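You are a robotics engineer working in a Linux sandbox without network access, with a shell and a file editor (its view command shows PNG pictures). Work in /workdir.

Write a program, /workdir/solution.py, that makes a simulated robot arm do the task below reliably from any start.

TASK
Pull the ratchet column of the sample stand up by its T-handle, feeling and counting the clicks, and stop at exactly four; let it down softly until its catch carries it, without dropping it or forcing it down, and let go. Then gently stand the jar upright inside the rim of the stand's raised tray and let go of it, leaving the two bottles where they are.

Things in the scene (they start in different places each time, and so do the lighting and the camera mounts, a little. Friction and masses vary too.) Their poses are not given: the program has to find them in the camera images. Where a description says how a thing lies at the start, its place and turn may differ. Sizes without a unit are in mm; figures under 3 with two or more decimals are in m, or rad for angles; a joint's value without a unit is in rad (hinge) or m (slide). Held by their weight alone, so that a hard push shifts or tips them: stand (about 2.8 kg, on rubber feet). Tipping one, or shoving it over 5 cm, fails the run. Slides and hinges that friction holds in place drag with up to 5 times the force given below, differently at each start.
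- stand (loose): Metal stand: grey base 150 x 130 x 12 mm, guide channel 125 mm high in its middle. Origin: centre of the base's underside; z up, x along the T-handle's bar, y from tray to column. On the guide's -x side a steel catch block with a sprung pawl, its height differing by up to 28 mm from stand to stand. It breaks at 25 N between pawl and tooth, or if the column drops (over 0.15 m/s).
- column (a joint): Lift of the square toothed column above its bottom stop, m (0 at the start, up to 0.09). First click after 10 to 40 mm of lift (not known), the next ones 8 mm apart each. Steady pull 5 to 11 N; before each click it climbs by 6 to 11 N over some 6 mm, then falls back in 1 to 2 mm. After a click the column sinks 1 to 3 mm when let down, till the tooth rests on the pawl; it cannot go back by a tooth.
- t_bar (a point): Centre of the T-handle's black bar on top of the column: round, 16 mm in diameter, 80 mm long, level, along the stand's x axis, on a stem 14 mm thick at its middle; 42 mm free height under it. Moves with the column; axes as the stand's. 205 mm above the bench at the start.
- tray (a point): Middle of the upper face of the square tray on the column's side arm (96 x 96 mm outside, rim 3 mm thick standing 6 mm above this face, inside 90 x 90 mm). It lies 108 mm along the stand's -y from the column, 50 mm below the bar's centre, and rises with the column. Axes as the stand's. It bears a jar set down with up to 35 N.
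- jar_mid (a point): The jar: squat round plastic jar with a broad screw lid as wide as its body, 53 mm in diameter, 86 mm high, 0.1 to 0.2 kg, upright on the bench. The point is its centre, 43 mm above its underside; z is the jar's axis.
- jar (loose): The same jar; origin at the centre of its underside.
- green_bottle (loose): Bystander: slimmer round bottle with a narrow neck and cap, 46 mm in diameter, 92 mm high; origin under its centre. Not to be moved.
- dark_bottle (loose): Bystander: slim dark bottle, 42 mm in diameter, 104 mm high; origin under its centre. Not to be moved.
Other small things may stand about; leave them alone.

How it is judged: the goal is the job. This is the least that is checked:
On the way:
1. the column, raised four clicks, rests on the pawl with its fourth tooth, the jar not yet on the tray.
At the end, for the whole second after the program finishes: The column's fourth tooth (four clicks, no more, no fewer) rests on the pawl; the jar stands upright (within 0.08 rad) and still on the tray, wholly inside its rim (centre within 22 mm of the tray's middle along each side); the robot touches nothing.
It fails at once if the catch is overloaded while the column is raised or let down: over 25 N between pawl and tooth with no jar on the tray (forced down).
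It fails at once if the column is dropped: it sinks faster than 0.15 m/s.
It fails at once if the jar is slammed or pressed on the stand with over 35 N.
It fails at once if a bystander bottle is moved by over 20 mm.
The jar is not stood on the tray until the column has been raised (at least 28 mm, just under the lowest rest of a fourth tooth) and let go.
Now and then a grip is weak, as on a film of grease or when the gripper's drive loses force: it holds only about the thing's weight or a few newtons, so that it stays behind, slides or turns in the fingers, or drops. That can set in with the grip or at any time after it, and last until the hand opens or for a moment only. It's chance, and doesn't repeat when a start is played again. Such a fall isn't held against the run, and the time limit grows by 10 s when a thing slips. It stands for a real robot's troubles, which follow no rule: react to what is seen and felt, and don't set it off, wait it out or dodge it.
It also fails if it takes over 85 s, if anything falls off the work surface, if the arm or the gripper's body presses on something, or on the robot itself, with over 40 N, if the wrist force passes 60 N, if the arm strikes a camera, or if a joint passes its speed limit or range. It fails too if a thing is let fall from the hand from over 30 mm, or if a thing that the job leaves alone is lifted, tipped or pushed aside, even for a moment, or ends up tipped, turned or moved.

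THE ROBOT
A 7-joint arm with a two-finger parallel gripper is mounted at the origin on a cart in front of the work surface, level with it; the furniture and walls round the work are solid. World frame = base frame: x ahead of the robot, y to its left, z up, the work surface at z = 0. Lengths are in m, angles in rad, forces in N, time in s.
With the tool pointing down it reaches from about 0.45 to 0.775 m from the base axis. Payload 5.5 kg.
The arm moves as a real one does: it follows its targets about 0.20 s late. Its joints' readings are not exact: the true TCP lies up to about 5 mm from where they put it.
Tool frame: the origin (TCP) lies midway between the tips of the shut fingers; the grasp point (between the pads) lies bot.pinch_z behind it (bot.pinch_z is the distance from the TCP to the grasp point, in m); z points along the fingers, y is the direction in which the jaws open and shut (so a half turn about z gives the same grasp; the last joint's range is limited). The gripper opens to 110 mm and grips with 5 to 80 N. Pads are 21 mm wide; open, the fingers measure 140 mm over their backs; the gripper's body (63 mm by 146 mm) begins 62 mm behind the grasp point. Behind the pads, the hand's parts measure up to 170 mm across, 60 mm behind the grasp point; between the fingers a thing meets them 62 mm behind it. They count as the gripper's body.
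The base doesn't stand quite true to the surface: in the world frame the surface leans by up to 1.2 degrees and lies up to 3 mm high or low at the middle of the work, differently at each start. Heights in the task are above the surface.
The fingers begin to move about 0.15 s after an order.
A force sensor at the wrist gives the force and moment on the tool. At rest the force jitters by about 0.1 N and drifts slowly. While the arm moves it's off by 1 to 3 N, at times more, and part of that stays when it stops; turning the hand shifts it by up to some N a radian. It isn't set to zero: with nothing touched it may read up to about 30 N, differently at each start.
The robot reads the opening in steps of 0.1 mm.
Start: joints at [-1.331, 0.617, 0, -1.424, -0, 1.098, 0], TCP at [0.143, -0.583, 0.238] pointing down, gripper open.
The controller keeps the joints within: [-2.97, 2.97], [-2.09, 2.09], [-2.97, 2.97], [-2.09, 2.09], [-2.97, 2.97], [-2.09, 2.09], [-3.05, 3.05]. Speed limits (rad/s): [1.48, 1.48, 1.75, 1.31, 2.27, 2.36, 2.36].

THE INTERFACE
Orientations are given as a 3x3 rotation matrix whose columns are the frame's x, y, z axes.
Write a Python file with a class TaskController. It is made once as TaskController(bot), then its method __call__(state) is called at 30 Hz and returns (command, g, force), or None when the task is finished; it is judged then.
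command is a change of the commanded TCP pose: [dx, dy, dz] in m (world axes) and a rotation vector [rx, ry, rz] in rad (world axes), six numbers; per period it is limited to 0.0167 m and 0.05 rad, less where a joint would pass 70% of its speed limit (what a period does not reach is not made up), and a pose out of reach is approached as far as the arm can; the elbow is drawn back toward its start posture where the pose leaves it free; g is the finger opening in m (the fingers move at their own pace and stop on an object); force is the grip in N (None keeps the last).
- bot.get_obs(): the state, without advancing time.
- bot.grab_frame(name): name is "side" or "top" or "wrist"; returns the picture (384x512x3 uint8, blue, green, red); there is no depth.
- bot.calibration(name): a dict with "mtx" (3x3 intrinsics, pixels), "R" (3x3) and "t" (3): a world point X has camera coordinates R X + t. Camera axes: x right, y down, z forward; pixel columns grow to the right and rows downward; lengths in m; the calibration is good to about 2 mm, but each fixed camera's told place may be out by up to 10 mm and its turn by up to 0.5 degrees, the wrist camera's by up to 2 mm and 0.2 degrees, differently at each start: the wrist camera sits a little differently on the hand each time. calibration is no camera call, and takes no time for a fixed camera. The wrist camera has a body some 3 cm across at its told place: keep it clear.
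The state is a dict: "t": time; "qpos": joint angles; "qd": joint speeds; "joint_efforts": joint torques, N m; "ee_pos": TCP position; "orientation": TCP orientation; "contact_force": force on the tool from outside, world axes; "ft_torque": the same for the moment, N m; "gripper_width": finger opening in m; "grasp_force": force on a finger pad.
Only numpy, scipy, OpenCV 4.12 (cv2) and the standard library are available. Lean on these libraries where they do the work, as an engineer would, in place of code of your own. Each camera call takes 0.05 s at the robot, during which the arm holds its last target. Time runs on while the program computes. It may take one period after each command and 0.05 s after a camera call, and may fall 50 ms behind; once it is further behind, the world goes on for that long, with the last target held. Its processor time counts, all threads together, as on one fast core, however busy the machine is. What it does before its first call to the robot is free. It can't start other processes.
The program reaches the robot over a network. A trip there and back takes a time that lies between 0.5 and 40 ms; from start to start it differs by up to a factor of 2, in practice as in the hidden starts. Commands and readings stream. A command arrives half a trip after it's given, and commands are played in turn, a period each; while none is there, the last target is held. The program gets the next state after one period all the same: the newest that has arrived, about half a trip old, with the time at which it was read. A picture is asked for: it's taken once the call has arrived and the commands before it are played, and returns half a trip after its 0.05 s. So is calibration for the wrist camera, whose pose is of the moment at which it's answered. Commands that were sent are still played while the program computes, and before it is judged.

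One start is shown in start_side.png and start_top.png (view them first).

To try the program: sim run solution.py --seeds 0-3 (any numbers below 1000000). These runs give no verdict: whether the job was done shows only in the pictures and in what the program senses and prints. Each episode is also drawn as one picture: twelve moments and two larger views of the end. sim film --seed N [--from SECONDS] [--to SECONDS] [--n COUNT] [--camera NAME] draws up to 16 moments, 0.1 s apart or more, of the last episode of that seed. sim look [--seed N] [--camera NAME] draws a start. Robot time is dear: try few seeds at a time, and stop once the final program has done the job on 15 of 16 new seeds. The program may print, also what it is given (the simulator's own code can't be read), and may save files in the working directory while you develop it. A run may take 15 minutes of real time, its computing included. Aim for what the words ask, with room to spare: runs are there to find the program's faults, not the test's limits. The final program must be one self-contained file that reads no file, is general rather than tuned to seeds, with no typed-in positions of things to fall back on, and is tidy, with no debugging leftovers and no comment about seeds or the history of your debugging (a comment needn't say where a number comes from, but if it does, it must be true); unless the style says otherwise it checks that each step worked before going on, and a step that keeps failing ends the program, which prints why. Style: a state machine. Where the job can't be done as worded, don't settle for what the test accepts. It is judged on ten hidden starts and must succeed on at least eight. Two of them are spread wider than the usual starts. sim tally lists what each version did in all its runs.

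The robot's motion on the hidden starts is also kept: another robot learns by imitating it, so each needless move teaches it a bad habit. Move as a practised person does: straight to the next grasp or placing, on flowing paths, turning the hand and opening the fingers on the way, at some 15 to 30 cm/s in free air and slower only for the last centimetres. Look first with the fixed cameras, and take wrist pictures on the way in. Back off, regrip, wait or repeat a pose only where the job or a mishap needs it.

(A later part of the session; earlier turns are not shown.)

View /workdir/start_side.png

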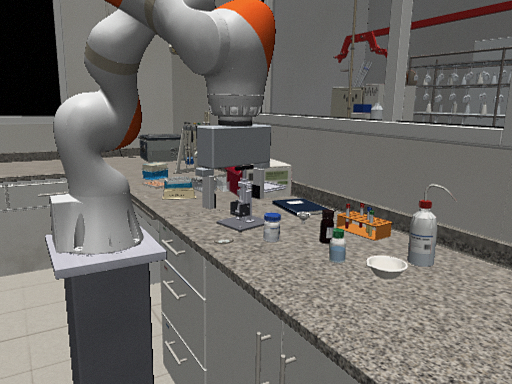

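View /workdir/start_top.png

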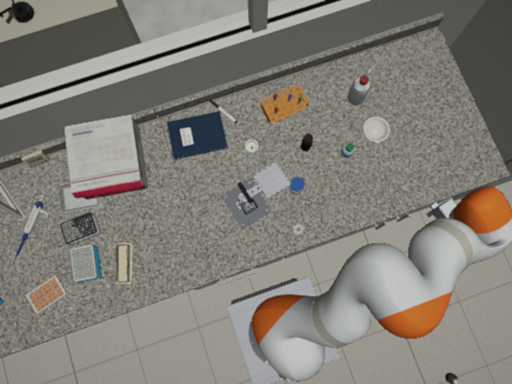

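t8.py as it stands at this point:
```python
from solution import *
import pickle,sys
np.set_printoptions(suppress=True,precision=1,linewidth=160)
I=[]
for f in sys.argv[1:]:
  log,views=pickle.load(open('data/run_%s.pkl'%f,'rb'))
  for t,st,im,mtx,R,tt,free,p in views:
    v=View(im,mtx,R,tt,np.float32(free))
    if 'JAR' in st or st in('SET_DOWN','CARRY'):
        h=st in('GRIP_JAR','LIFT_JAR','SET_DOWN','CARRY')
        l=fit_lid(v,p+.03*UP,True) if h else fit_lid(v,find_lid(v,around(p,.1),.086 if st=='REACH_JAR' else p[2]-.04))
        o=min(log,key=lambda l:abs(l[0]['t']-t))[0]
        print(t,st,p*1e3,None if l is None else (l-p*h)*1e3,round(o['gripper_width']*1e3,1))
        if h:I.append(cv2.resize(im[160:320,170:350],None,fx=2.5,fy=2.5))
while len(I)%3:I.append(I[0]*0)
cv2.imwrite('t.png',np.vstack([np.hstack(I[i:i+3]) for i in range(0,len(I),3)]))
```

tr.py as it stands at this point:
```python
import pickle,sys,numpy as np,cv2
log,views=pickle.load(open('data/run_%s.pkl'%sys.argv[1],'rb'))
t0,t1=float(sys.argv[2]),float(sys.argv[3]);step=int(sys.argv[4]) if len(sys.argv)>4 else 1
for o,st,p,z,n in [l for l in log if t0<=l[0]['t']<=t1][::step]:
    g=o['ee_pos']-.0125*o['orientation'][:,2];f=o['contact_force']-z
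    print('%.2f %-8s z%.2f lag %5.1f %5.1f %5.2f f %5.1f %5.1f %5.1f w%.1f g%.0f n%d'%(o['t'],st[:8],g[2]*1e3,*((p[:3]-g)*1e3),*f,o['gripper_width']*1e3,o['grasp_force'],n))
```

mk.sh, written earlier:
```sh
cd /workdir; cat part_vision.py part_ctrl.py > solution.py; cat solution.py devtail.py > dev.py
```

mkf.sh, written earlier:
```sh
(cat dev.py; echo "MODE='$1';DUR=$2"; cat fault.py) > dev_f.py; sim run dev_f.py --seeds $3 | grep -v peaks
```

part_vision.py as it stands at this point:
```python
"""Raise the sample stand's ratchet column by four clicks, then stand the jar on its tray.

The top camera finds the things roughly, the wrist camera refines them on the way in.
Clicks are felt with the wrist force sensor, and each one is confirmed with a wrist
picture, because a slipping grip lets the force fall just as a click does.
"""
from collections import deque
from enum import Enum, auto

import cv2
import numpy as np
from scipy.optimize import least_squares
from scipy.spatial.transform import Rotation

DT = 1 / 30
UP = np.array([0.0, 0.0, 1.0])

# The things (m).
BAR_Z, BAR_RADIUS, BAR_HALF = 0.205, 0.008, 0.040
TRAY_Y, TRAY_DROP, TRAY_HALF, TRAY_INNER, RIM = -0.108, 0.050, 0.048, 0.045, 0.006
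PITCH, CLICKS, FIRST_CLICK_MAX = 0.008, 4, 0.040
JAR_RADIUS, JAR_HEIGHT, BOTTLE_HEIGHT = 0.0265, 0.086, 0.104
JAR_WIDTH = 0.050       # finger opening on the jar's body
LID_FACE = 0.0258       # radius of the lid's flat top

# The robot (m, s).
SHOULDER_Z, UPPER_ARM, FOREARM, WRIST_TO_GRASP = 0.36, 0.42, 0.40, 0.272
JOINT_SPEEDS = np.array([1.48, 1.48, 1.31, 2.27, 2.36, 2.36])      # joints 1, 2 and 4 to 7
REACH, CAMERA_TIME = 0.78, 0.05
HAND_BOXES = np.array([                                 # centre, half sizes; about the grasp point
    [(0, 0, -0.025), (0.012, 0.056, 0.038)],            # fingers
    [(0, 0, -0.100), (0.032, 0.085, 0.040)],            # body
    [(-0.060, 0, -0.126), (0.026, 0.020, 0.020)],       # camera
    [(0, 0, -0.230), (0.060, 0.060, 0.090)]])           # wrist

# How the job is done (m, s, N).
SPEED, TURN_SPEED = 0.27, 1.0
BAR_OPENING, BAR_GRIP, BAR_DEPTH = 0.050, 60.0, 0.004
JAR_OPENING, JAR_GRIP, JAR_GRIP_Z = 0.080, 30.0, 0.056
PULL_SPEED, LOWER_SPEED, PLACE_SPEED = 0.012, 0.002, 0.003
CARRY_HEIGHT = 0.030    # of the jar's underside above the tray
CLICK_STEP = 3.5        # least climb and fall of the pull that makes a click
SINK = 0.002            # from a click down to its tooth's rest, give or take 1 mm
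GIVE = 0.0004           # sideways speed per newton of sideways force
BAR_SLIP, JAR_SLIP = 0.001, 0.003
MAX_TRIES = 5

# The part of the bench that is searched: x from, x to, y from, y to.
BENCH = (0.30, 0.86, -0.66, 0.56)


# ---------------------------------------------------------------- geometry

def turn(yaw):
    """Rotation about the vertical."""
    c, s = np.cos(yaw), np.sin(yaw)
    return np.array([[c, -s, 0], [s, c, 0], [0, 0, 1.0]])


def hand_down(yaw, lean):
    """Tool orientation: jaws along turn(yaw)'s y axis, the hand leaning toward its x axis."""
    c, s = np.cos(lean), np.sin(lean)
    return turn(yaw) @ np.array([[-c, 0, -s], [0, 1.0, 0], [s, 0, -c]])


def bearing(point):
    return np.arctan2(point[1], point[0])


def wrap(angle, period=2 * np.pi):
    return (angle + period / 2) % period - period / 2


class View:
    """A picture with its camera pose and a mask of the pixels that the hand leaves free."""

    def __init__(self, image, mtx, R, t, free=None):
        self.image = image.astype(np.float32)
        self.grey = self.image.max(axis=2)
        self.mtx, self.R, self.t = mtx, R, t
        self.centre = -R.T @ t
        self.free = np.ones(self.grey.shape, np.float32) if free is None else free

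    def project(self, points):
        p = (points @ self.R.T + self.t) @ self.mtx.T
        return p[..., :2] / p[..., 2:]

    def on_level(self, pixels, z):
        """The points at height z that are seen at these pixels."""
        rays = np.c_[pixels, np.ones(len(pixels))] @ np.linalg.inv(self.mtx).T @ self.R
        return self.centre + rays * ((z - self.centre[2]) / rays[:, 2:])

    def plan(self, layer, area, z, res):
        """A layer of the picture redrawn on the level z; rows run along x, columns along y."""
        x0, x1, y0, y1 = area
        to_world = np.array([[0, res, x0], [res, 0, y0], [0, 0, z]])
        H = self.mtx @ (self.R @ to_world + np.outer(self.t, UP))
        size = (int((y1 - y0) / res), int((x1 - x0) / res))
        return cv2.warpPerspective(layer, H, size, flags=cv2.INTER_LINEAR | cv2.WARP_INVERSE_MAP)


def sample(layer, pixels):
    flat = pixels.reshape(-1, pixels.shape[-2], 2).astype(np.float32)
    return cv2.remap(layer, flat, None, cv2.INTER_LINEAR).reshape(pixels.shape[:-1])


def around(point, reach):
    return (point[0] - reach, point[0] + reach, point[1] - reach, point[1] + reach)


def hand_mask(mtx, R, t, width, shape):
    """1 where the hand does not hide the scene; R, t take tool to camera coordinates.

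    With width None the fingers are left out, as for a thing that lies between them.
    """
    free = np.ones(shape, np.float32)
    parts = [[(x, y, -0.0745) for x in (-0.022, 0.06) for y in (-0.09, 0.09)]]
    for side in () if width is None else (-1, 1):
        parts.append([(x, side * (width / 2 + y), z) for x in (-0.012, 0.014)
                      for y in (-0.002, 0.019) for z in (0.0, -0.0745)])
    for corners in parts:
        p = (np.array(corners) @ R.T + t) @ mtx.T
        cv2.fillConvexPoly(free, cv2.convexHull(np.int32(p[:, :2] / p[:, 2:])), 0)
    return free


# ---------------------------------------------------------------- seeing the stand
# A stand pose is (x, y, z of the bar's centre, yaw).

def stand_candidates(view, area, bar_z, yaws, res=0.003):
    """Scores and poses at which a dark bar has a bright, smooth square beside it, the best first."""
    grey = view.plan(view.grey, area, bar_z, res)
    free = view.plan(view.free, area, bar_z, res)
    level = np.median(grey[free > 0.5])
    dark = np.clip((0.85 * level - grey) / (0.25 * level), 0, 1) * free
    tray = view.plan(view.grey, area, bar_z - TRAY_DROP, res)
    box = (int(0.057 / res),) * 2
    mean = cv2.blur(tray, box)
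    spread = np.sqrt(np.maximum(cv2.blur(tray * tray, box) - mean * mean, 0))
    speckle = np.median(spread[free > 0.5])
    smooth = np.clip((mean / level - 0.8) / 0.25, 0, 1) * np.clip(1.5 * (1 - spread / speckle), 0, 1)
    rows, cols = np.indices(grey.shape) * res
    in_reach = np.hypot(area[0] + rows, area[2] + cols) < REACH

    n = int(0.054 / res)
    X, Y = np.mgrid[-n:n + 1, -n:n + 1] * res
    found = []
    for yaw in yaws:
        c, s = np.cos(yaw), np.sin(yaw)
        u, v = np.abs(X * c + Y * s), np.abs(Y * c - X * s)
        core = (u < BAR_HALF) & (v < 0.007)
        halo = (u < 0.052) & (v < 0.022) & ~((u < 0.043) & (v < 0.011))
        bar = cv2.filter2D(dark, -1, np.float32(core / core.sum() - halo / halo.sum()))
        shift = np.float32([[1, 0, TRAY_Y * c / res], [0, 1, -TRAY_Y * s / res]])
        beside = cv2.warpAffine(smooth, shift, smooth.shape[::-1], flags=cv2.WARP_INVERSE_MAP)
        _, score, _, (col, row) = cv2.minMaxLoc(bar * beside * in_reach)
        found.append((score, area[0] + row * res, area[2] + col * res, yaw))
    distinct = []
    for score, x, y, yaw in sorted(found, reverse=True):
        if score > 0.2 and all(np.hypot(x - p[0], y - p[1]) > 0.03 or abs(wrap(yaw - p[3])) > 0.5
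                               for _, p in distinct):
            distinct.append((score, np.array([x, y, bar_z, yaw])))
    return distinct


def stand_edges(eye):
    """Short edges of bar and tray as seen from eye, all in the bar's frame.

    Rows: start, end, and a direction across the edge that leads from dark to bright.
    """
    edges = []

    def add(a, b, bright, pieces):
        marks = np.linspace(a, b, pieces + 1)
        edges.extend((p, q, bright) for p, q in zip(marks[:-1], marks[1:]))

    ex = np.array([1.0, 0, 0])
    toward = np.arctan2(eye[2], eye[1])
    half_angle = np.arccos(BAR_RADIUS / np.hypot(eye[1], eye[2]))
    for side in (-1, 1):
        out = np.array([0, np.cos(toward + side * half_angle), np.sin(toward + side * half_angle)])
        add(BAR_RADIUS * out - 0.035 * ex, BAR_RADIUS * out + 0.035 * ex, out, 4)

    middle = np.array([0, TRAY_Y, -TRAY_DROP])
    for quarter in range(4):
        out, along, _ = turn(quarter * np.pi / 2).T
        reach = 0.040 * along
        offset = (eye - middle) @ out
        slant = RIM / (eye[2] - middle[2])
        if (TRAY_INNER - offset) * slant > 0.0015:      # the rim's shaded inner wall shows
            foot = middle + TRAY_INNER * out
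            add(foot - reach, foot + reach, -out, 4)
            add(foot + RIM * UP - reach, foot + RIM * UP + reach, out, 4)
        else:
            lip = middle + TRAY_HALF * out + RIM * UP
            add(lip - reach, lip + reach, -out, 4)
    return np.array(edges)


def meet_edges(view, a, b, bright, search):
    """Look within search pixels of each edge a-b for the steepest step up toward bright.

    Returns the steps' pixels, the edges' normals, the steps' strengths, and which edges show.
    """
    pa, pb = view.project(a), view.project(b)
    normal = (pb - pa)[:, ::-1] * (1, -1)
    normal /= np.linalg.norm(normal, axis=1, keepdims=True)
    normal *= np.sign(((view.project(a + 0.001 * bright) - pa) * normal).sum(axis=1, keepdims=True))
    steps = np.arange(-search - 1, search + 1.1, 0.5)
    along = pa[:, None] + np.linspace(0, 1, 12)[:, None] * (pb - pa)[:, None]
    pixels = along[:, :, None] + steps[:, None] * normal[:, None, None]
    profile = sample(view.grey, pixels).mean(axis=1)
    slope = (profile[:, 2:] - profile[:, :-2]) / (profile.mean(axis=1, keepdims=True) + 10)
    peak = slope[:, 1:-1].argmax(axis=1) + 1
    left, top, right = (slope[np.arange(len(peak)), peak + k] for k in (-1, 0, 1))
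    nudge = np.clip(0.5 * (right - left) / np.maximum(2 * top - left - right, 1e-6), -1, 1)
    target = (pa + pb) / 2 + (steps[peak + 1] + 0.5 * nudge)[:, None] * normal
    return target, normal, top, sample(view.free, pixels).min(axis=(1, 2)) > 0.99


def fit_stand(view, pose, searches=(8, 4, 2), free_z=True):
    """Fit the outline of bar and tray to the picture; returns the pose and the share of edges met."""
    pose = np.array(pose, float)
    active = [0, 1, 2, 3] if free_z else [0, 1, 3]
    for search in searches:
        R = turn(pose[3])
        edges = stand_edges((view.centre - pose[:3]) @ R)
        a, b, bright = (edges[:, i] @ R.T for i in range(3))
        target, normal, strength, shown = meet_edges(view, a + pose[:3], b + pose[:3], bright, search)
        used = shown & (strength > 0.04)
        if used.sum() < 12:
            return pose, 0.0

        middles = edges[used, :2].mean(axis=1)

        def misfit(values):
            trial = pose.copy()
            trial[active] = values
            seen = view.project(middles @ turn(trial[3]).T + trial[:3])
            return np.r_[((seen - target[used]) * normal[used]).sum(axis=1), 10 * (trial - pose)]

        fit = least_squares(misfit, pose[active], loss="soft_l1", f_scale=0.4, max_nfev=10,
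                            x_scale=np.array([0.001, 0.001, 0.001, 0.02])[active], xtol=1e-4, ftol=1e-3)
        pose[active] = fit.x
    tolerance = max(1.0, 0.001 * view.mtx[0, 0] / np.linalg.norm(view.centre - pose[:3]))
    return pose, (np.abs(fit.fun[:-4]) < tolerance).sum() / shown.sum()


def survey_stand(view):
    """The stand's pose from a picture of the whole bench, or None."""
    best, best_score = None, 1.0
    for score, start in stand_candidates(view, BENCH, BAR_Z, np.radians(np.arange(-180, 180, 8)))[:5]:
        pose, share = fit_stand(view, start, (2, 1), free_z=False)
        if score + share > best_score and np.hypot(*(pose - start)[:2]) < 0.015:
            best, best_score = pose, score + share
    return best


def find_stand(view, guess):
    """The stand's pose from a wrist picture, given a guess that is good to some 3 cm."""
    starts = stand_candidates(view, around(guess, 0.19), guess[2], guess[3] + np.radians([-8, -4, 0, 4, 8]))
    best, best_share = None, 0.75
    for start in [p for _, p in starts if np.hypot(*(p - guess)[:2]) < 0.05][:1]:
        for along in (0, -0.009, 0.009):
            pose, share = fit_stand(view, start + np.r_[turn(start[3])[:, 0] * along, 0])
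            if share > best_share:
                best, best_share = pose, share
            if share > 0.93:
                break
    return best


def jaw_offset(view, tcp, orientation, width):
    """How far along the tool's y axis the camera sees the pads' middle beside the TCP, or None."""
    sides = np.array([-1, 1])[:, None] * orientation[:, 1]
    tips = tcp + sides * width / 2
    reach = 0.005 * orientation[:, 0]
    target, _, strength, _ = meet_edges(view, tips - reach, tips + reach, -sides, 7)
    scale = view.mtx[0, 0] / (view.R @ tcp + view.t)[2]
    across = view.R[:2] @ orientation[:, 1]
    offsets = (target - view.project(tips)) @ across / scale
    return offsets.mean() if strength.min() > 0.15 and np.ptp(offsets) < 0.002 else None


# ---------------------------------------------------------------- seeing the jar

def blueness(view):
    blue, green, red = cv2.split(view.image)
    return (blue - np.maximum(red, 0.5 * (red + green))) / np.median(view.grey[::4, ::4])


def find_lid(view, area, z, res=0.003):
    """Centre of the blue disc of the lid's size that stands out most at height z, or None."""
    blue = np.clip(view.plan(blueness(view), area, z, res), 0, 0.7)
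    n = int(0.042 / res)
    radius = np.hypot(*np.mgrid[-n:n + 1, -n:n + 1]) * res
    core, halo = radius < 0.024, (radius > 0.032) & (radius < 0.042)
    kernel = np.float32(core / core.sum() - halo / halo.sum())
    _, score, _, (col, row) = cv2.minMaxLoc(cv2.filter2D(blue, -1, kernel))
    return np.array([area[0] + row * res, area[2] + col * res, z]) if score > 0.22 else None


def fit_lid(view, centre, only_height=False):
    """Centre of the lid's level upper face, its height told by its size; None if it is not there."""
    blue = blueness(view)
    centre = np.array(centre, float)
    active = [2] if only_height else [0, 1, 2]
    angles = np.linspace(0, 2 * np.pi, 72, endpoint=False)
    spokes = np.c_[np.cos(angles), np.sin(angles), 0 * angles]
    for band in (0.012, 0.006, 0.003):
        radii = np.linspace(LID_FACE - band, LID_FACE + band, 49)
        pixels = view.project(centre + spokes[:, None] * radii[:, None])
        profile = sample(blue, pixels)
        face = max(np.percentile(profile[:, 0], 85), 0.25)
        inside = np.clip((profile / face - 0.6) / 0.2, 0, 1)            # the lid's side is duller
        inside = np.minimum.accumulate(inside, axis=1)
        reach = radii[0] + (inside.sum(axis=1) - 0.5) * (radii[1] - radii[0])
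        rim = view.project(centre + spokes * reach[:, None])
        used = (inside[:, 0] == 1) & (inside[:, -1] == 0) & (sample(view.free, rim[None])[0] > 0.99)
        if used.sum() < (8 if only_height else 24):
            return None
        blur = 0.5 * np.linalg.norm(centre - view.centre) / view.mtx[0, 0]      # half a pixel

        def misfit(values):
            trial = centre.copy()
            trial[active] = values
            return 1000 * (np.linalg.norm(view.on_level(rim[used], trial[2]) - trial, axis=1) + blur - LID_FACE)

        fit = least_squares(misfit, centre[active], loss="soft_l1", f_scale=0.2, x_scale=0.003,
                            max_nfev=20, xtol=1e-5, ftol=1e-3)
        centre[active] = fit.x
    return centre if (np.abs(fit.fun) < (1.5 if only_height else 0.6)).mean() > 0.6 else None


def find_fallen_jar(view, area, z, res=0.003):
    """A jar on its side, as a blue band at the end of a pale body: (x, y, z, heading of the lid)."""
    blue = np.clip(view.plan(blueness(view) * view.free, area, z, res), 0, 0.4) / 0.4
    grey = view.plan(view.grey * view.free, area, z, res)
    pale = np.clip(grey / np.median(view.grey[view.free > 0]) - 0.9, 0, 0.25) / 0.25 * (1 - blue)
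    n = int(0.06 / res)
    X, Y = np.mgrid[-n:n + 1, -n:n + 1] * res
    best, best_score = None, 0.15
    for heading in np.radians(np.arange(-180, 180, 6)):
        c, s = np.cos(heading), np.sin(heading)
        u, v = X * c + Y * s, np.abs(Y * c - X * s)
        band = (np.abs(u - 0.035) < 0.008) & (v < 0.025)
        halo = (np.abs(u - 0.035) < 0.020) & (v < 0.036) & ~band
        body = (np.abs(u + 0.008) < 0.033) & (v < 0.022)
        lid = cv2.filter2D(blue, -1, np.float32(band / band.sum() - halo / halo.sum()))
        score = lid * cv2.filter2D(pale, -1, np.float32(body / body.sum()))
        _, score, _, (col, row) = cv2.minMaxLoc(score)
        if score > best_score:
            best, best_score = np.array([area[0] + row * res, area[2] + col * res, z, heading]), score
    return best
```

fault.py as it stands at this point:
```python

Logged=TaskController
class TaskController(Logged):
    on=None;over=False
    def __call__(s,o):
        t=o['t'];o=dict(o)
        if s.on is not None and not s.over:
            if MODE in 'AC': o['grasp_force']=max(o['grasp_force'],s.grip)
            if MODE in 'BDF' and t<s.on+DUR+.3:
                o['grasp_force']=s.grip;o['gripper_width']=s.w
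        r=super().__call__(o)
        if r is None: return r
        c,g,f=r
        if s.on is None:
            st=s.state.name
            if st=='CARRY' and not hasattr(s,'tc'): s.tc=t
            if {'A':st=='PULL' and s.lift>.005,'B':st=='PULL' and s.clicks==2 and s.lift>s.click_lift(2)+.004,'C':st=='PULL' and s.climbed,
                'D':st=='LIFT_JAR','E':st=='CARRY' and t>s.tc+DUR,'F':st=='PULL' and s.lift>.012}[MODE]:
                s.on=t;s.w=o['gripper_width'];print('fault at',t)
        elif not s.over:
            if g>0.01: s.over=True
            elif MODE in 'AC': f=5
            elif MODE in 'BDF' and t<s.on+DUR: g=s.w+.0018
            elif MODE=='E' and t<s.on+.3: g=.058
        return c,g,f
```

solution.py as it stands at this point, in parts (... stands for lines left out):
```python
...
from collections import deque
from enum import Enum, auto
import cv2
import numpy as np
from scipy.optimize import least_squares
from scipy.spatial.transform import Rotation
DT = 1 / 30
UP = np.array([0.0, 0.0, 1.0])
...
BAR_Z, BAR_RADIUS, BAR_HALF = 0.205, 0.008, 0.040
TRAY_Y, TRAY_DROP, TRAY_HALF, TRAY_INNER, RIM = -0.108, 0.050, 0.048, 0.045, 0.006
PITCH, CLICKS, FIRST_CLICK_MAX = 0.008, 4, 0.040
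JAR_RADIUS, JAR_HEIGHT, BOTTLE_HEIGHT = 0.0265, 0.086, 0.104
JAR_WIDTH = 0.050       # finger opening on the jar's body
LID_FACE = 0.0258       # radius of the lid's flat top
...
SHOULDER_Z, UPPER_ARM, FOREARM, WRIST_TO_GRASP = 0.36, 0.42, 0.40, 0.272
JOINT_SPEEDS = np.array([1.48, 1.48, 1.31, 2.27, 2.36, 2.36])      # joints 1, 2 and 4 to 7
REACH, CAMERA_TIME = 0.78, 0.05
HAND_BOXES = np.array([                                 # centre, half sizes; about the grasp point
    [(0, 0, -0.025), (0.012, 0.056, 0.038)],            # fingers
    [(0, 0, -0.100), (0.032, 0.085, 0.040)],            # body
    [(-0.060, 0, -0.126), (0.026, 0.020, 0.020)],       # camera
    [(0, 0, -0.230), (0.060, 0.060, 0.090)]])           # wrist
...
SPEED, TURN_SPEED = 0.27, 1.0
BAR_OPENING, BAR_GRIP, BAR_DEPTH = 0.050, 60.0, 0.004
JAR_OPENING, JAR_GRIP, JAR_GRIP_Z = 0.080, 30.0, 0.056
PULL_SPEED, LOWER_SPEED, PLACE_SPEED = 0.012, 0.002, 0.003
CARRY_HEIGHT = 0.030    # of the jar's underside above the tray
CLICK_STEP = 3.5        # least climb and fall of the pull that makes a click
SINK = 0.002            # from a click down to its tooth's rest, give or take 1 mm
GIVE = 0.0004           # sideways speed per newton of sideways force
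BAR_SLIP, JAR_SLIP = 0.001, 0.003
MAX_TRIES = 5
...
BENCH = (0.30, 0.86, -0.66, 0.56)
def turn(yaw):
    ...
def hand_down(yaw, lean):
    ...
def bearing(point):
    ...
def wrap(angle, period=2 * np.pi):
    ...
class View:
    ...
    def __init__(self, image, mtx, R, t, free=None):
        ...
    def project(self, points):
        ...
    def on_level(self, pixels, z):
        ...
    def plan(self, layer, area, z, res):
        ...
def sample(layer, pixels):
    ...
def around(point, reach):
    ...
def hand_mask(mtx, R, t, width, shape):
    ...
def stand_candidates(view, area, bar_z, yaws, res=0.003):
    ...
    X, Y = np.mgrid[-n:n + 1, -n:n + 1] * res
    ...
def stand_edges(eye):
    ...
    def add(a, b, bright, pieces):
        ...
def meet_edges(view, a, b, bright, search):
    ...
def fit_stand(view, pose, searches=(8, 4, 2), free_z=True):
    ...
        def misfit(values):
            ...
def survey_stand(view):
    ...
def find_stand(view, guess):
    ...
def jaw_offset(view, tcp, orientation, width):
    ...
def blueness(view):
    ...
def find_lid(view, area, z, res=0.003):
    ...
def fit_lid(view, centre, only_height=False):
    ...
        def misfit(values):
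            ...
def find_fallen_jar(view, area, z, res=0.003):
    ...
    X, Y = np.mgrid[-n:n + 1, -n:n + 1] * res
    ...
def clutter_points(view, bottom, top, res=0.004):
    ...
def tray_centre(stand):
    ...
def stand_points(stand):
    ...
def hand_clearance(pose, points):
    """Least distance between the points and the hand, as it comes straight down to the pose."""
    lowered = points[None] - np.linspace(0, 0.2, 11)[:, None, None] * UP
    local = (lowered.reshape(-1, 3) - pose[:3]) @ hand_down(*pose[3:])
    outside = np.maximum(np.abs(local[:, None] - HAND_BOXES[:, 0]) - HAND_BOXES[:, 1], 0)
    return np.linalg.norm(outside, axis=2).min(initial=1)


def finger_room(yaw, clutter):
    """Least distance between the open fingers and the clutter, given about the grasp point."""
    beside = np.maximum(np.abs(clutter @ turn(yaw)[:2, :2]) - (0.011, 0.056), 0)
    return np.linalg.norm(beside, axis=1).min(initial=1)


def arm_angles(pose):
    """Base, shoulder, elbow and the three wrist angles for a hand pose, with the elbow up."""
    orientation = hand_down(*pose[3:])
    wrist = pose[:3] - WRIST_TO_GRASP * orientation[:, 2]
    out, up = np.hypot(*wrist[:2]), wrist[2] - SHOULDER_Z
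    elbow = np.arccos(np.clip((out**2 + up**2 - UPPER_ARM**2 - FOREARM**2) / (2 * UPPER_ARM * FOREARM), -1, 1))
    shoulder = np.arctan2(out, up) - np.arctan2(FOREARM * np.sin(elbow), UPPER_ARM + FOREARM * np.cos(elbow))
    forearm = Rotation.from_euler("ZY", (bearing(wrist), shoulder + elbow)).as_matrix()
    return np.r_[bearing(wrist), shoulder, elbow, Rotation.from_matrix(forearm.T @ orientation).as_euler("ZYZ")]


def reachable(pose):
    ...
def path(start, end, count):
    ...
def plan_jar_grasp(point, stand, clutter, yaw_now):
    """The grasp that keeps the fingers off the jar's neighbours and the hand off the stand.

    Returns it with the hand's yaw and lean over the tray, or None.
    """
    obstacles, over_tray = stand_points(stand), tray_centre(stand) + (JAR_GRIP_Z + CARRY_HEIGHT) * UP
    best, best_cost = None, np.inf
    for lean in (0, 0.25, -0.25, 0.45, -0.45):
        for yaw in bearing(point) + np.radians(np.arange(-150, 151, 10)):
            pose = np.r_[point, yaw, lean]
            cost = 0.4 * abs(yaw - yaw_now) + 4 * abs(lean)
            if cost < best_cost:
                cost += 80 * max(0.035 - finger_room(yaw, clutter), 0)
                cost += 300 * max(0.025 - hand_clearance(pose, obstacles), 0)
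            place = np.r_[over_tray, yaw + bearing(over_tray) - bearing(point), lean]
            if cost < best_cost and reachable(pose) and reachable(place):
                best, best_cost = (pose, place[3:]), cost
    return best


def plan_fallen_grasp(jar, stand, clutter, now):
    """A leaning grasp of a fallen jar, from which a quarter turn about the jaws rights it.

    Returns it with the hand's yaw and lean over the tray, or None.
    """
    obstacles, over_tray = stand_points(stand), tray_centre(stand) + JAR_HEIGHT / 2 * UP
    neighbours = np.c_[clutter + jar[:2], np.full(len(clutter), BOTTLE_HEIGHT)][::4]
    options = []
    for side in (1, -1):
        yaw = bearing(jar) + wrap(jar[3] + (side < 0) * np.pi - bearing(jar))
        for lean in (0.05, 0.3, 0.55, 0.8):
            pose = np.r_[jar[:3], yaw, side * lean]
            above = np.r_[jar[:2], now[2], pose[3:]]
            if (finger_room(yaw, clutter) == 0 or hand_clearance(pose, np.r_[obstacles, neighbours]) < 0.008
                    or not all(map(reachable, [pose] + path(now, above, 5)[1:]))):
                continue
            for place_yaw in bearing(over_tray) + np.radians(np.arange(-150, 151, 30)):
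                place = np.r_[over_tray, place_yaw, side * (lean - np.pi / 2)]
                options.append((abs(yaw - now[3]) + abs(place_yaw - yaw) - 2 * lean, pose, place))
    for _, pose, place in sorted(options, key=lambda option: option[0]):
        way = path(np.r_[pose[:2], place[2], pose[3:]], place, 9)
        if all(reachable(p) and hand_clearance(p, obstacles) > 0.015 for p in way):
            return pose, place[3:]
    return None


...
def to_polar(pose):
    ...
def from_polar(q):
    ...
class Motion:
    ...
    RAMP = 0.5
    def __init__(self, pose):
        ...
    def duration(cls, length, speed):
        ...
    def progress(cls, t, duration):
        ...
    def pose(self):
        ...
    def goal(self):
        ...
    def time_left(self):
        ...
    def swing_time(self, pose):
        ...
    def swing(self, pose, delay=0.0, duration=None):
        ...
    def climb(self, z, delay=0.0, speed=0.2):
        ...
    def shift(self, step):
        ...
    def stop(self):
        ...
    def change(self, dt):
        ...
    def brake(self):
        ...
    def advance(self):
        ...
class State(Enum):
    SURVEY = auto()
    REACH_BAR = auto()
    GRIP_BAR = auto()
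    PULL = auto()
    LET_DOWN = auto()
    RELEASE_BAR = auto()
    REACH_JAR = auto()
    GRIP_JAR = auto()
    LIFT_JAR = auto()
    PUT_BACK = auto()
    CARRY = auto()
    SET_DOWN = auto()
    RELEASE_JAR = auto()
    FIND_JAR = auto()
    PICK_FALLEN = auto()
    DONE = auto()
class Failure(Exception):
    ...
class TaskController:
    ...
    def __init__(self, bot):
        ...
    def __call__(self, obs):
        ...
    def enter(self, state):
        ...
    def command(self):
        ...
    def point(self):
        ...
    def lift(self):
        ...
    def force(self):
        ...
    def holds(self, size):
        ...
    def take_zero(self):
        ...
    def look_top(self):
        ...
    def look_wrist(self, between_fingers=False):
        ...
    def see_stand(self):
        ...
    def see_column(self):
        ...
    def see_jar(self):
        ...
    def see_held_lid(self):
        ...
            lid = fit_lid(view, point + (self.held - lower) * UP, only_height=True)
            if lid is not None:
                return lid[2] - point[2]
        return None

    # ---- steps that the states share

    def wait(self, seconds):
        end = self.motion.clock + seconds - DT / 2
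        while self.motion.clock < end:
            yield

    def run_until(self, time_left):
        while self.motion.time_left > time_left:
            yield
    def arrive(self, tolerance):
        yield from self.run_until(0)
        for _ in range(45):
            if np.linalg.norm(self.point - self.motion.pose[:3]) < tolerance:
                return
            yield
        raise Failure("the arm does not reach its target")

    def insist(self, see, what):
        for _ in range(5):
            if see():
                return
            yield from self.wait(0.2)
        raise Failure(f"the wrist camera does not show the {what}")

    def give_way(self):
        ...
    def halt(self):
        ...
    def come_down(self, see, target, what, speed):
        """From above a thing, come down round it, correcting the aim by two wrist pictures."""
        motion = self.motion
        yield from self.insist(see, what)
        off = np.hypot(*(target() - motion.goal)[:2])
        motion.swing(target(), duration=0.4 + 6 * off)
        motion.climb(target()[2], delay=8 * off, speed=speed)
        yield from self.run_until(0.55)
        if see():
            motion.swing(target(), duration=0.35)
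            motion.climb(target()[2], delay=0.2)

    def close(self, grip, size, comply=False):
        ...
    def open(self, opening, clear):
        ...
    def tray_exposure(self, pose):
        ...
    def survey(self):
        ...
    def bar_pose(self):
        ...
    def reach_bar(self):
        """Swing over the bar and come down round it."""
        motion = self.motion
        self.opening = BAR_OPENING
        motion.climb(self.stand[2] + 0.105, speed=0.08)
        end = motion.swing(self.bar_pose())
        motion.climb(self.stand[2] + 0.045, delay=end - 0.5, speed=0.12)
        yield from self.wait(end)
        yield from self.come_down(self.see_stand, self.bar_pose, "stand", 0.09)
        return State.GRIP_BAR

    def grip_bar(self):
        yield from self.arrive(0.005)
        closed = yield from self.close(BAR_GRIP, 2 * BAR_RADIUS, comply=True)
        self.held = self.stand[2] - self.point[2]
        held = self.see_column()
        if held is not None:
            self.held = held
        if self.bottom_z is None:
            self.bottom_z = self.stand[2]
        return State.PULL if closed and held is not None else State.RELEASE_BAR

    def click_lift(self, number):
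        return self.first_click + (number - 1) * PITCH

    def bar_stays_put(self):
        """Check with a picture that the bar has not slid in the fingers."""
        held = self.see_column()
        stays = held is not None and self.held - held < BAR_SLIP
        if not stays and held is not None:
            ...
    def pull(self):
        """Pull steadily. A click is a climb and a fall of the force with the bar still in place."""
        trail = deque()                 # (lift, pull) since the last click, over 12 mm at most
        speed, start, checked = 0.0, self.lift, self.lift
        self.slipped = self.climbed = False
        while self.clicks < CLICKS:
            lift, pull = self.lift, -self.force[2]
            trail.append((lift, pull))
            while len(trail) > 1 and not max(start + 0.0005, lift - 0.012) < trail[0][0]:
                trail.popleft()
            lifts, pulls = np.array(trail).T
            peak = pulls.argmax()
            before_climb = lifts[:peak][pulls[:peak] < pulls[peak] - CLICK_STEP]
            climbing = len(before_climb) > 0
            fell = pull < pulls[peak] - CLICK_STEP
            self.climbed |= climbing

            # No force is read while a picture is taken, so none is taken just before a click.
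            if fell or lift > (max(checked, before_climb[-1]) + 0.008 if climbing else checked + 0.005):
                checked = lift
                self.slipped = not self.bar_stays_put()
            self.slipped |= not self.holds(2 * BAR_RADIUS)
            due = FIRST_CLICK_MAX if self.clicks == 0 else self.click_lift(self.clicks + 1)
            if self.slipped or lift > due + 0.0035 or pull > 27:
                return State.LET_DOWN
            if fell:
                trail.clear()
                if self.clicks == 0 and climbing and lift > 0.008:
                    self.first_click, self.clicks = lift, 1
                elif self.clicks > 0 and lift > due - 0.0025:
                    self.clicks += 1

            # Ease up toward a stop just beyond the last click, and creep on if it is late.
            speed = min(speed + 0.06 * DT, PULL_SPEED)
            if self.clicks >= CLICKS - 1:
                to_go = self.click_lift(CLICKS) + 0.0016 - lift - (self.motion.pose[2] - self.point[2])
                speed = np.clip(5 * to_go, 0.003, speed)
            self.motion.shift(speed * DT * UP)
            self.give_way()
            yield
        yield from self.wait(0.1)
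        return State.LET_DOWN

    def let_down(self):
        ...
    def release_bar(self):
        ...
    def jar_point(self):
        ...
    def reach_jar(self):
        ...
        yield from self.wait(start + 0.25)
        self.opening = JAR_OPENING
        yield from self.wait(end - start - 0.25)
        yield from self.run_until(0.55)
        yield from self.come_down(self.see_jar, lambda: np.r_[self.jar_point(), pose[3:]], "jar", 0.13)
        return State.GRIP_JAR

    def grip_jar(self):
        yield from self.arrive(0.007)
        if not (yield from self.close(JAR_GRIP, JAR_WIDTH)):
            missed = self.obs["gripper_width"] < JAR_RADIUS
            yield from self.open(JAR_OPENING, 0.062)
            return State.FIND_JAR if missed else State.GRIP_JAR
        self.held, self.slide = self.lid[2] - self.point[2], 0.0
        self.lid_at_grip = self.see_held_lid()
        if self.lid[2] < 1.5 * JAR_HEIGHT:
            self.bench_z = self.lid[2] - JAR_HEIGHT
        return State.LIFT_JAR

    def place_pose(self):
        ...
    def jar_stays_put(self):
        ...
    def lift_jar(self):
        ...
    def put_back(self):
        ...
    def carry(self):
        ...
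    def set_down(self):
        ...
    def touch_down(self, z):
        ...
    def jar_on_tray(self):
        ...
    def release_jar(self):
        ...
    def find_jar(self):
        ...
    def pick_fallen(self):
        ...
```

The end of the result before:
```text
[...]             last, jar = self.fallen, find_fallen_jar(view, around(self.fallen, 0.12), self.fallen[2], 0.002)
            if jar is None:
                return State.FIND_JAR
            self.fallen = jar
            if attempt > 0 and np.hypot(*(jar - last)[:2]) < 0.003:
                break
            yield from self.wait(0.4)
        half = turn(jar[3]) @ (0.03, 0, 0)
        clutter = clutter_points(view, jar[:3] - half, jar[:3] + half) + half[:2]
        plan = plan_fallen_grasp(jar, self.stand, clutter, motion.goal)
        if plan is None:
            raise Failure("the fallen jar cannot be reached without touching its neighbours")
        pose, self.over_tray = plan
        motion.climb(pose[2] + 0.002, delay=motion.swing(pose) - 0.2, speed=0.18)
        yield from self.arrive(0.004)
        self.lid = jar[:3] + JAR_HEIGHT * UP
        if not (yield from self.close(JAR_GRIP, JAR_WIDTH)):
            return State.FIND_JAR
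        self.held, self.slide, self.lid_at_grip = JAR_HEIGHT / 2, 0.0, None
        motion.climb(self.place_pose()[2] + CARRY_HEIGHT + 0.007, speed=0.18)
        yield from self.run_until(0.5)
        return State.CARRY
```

```bash
cd /workdir; cat > t10.py <<'E'
from solution import *
import pickle,glob
np.set_printoptions(suppress=True,precision=3,linewidth=160)
for f in sorted(glob.glob('data/run_2203*')+glob.glob('data/run_2212*')):
    log,views=pickle.load(open(f,'rb'));H=[]
    for t,st,im,mtx,R,tt,free,p in views:
        v=View(im,mtx,R,tt,np.float32(free))
        if st=='top': g=survey_stand(v);top=v
        if st=='REACH_BAR': g=find_stand(v,g)
        if st in('GRIP_BAR','PULL'):
            g,sh=fit_stand(v,np.r_[g[:2],p[2]+.004,g[3]]);H.append((g[2]-p[2],sh))
    H=np.array(H);red=top.image[...,2]-top.image[...,1];red[:60]=0;red[110:]=0;red[:,:325]=0;red[:,400:]=0
    _,_,_,px=cv2.minMaxLoc(cv2.blur(red,(5,5)))
    print(f[-13:],((H[1:,0]-H[0,0])*1e3).round(2),H[:,1].min().round(2),top.on_level(np.array([px]),.19))
E
python3 t10.py
```

```text
220318646.pkl [0.09 0.13 0.15 0.18 0.16 0.16] 1.0 [[ 0.732 -0.569  0.19 ]]
220320359.pkl [0.04 0.06 0.07 0.11 0.1 ] 1.0 [[ 0.723 -0.568  0.19 ]]
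220324935.pkl [-0.03 -0.01 -0.   -0.01 -0.01  0.    0.03  0.04  0.04  0.06] 0.95 [[ 0.738 -0.571  0.19 ]]
220328554.pkl [-0.28 -0.25 -0.24 -0.25 -0.21 -0.33 -0.31 -0.23 -0.33 -0.35] 1.0 [[ 0.717 -0.561  0.19 ]]
220350213.pkl [-0.04 -0.07 -0.03 -0.05 -0.01  0.01 -0.02 -0.01] 1.0 [[ 0.743 -0.566  0.19 ]]
220352226.pkl [-0.06 -0.02 -0.03 -0.02 -0.01  0.01  0.   -0.01  0.01] 1.0 [[ 0.731 -0.575  0.19 ]]
220355019.pkl [0.02 0.03 0.01 0.05 0.08 0.1  0.13] 1.0 [[ 0.725 -0.559  0.19 ]]
220359929.pkl [-0.25 -0.22 -0.21 -0.13 -0.09] 1.0 [[ 0.716 -0.567  0.19 ]]
221223374.pkl [-0.07 -0.03 -0.05 -0.06 -0.05 -0.06 -0.02 -0.01 -0.04] 1.0 [[ 0.747 -0.577  0.19 ]]
221255391.pkl [-0.08 -0.03  0.02  0.    0.08  0.03  0.08  0.1 ] 1.0 [[ 0.723 -0.571  0.19 ]]
221282547.pkl [-0.03  0.03 -0.01 -0.03 -0.06] 1.0 [[ 0.739 -0.565  0.19 ]]
221285777.pkl [-0.03  0.02 -0.    0.01  0.02  0.02  0.04  0.05] 1.0 [[ 0.742 -0.562  0.19 ]]
```

```bash
cd /workdir; python3 - <<'E'
def rep(a,b):
    global s
    assert s.count(a)==1,(a,s.count(a)); s=s.replace(a,b)
def span(a,b,new):
    global s
    i=s.index(a);j=s.index(b,i) if b else len(s);s=s[:i]+new+s[j:]
s=open('part_vision.py').read()
rep("BAR_SLIP, JAR_SLIP = 0.001,","BAR_SLIP, JAR_SLIP = 0.0007,")
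rep("# The robot (m, s).\n","# The robot (m, s).\nFINGERS, BODY = 0, 1\n")
open('part_vision.py','w').write(s)
s=open('part_ctrl.py').read()
span("def finger_room","def arm_angles",'''def room(part, yaw, clutter):
    """Seen from above, the least distance between a part of the hand and the clutter about it."""
    beside = np.maximum(np.abs(clutter @ turn(yaw)[:2, :2]) - HAND_BOXES[part, 1, :2], 0)
    return np.linalg.norm(beside, axis=1).min(initial=1)


''')
rep("                cost += 80 * max(0.035 - finger_room(yaw, clutter), 0)\n","                cost += 80 * max(0.035 - room(FINGERS, yaw, clutter), 0)\n                cost += 25 * max(0.015 - room(BODY, yaw, clutter), 0)\n")
rep("finger_room(yaw, clutter) == 0","room(FINGERS, yaw, clutter) == 0")
rep('''        motion = self.motion
        self.opening = BAR_OPENING
''','''        motion, rough = self.motion, self.stand
        self.opening = BAR_OPENING
''')
rep('''"stand", 0.09)
''','''"stand", 0.09)
        self.lid[:2] += (self.stand - rough)[:2]        # the top camera errs alike for both
''')
rep('''            # No force is read while a picture is taken, so none is taken just before a click.
''','''            if fell and self.clicks < CLICKS - 1:
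                for _ in self.wait(2 * DT):     # pull on, so that a slip grows enough to be seen
                    self.motion.shift(speed * DT * UP)
                    yield

            # No force is read while a picture is taken, so none is taken just before a click.
''')
rep("            self.climbed |= climbing\n\n","            self.climbed |= climbing\n")
rep('''    def grip_bar(self):
''','''    def grip_bar(self):
        """Shut the fingers on the bar, and note where it lies in them."""
''')
rep('''    def grip_jar(self):
''','''    def grip_jar(self):
        """Shut the fingers on the jar's body, and note where the lid lies above them."""
''')
rep('''    def insist(self, see, what):
''','''    def insist(self, see, what):
        """Look until the thing is made out, a few times at most."""
''')
rep("    def wait(self, seconds):\n",'    def wait(self, seconds):\n        """Let this much of the planned motion go by."""\n')
rep("    def click_lift(self, number):\n",'    def click_lift(self, number):\n        """The lift at which the click of this number comes."""\n')
open('part_ctrl.py','w').write(s)
s=open('fault.py').read()
s=s.replace("'C':st=='PULL' and s.climbed,","'C':st=='PULL' and s.climbed,'G':st=='PULL' and s.climbed,'H':st=='CARRY' and t>s.tc+.9,").replace("in 'BDF'","in 'BDFGH'").replace("elif MODE in 'BDFGH' and t<s.on+DUR: g=s.w+.0018","elif MODE in 'BDFH' and t<s.on+DUR: g=s.w+(.0018 if MODE in 'BF' else .003)\n            elif MODE=='G' and t<s.on+DUR: f=5\n            elif MODE=='G': f=60")
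open('fault.py','w').write(s)
E
sh mk.sh; sh mkf.sh G .2 10; sh mkf.sh D .4 3; sh mkf.sh H .07 2; sed 's/for lean in (0, 0.25, -0.25, 0.45, -0.45)/for lean in (0.45, -0.45)/' dev.py > dev_l.py; sim run dev_l.py --seeds 195
```

```text
seed 10: ran (35.94 s, 0.18 s of it while the program computed)
  printed:
    fault at 7.3833
    The column rests after 0 clicks; gripping the bar again.
    rest -0.3 first None n 0
    rest 47.9 first 0.025511951394195487 n 4
    jar off [ 0.1 -1.  85.3] pose [ 0.47 -0.12  0.33 -0.26  0.  ]
    221475008 REACH_BAR@0.0 GRIP_BAR@4.2 PULL@5.1 LET_DOWN@7.5 RELEASE_BAR@16.4 GRIP_BAR@16.6 PULL@17.3 LET_DOWN@22.8 RELEASE_BAR@24.3 REACH_JAR@24.5 GRIP_JAR@27.6 LIFT_JAR@28.6 CARRY@29.1 SET_DOWN@31.1 RELEASE_JAR@33.3 DONE@34.5
    {'down': np.float64(5.7), 'set': np.float64(7.5)}
seed 10 drawn, picture: /workdir/pics/film_41_10.png
1 run
seed 3: ran (21.57 s, 0.15 s of it while the program computed)
  printed:
    rest 37.1 first 0.013708541728090023 n 4
    fault at 15.4833
    jar off [ 0.7  0.7 86.8] pose [0.48 0.03 0.32 0.59 0.  ]
    221510322 REACH_BAR@0.0 GRIP_BAR@4.7 PULL@5.7 LET_DOWN@9.9 RELEASE_BAR@11.4 REACH_JAR@11.6 GRIP_JAR@14.5 LIFT_JAR@15.5 CARRY@16.0 SET_DOWN@17.6 RELEASE_JAR@19.0 DONE@20.2
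    {'down': np.float64(4.2), 'set': np.float64(6.1)}
seed 3 drawn, picture: /workdir/pics/film_42_3.png
1 run
seed 2: ran (25.04 s, 0.15 s of it while the program computed)
  printed:
    rest 50.7 first 0.028000325038922913 n 4
    fault at 19.2667
    jar off [-0.3  0.9 86.5] pose [0.52 0.06 0.33 0.29 0.  ]
    221553560 REACH_BAR@0.0 GRIP_BAR@5.1 PULL@6.1 LET_DOWN@11.9 RELEASE_BAR@13.4 REACH_JAR@13.7 GRIP_JAR@16.9 LIFT_JAR@17.8 CARRY@18.4 SET_DOWN@20.2 RELEASE_JAR@22.4 DONE@23.6
    {'down': np.float64(4.1), 'set': np.float64(5.5)}
seed 2 drawn, picture: /workdir/pics/film_43_2.png
1 run
seed 195: ran (24.07 s, 0.12 s of it while the program computed)
  peaks (forces smoothed over 0.04 s; joint_speed as a share of its limit): {'wrist_N': 19.18, 'joint_speed': 0.31}
  printed:
    rest 50.0 first 0.028082239330845582 n 4
    jar off [ 1.5  0.6 87.9] pose [ 0.54 -0.08  0.33 -1.37  0.45]
    221595645 REACH_BAR@0.0 GRIP_BAR@4.3 PULL@5.3 LET_DOWN@10.9 RELEASE_BAR@12.4 REACH_JAR@12.7 GRIP_JAR@16.0 LIFT_JAR@17.0 CARRY@17.5 SET_DOWN@19.3 RELEASE_JAR@21.5 DONE@22.7
    {'down': np.float64(4.3), 'set': np.float64(4.2)}
seed 195 drawn, picture: /workdir/pics/film_44_195.png
1 run
```

```bash
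cd /workdir; python3 t8.py 221510322 221553560; python3 tr.py 221510322 15.4 16.3 2;python3 tr.py 221510322 18.3 19.3 2
```

View /workdir/pics/film_44_195.png

```text
13.875 REACH_JAR [ 539.5 -195.1  210.5] [ 538.2 -205.9   84.7] 80.0
14.5167 REACH_JAR [ 538.3 -206.1  116.3] [ 538.1 -206.4   84. ] 80.0
15.4833 GRIP_JAR [ 538.2 -206.5   54.3] [ 0.   0.  28.7] 49.3
15.9833 LIFT_JAR [ 537.9 -206.3   66.4] [ 0.   0.  28.3] 49.3
17.65 SET_DOWN [496.5   2.4 275.6] [ 0.   0.  28.3] 50.0
20.1833 RELEASE_JAR [483.5  29.9 310.5] [484.   30.7 276. ] 80.0
16.1833 REACH_JAR [ 598.2 -238.6  208.9] [ 597.5 -249.4   81. ] 80.0
16.8667 REACH_JAR [ 597.5 -249.4  112.3] [ 597.6 -248.5   82.4] 80.0
17.8417 GRIP_JAR [ 597.7 -248.5   52.6] [ 0.   0.  29.2] 49.0
18.35 LIFT_JAR [ 597.5 -248.4   65.9] [ 0.  0. 29.] 48.9
20.1667 SET_DOWN [529.7  35.  292.6] [ 0.   0.  27.7] 49.2
23.65 RELEASE_JAR [516.2  57.8 327. ] [516.   58.7 292.8] 80.0
15.42 GRIP_JAR z54.35 lag  -0.0   0.0 -0.38 f  -0.3  -1.0   7.1 w49.4 g27 n4
15.48 LIFT_JAR z54.32 lag  -0.1   0.1 -0.33 f  -1.5  -0.2   9.0 w49.3 g27 n4
15.62 LIFT_JAR z54.29 lag  -0.1   0.1  0.38 f  -2.0  -0.1  11.1 w49.3 g30 n4
15.68 LIFT_JAR z54.30 lag  -0.1   0.1  2.83 f  -1.9  -0.2  10.3 w49.3 g30 n4
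15.75 LIFT_JAR z54.40 lag  -0.1   0.1  7.82 f  -0.1  -0.6   1.8 w49.3 g30 n4
15.82 LIFT_JAR z55.06 lag   0.1  -0.0 15.25 f  -0.5  -0.0  -2.1 w49.3 g30 n4
15.88 LIFT_JAR z57.22 lag   0.1  -0.0 24.06 f   0.1  -0.4  -2.7 w49.3 g30 n4
15.95 LIFT_JAR z61.41 lag   0.2  -0.1 33.10 f   0.4  -0.0  -2.6 w49.3 g30 n4
16.08 CARRY    z76.92 lag   0.0   0.0 32.04 f  -1.1   0.4  -2.3 w49.3 g30 n4
16.15 CARRY    z84.79 lag  -0.1   0.1 38.84 f   0.0   0.0  -2.0 w49.3 g30 n4
16.22 CARRY    z93.14 lag  -0.0   0.0 45.16 f   1.6  -0.5  -1.7 w50.0 g30 n4
16.28 CARRY    z103.81 lag  -0.0   0.0 49.15 f   0.6  -0.8  -1.2 w50.0 g30 n4
18.32 SET_DOWN z264.38 lag  -0.0   0.1 -12.34 f   0.2   0.6   0.5 w50.0 g30 n4
18.38 SET_DOWN z260.81 lag  -0.0   0.0 -10.64 f  -0.4  -0.4  -0.0 w50.0 g30 n4
18.45 SET_DOWN z257.41 lag   0.0   0.0 -8.20 f  -0.0   0.3  -0.4 w50.0 g30 n4
18.52 SET_DOWN z254.50 lag   0.0   0.0 -5.68 f   0.6  -0.6   0.2 w50.0 g30 n4
18.58 SET_DOWN z252.28 lag   0.0  -0.0 -3.67 f  -0.1  -0.3  -0.6 w50.0 g30 n4
18.65 SET_DOWN z250.76 lag   0.1   0.0 -2.35 f  -0.3   0.2  -0.1 w50.0 g30 n4
18.72 SET_DOWN z249.79 lag   0.1   0.0 -1.59 f  -0.5  -0.1  -0.2 w50.0 g30 n4
18.78 SET_DOWN z249.15 lag   0.1   0.0 -1.15 f  -0.3  -0.2  -0.2 w50.0 g30 n4
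18.85 SET_DOWN z248.74 lag   0.1   0.0 -0.93 f  -0.5  -0.3   0.0 w50.0 g30 n4
18.92 SET_DOWN z248.42 lag   0.0   0.0 -0.81 f  -0.3  -0.2   1.3 w50.0 g30 n4
18.98 RELEASE_ z248.23 lag  -0.0  -0.0  0.09 f   0.0   0.3   4.9 w50.0 g30 n4
19.05 RELEASE_ z248.13 lag  -0.1  -0.0  0.19 f   0.0   0.2   6.1 w50.0 g30 n4
19.12 RELEASE_ z248.19 lag  -0.1  -0.0  0.12 f  -0.2   0.3   4.6 w50.0 g31 n4
19.18 RELEASE_ z248.20 lag  -0.0  -0.0  0.11 f  -0.6  -0.6   1.4 w54.8 g0 n4
19.25 RELEASE_ z248.23 lag   0.0   0.0  0.24 f  -0.2  -0.3   1.5 w72.2 g0 n4
```

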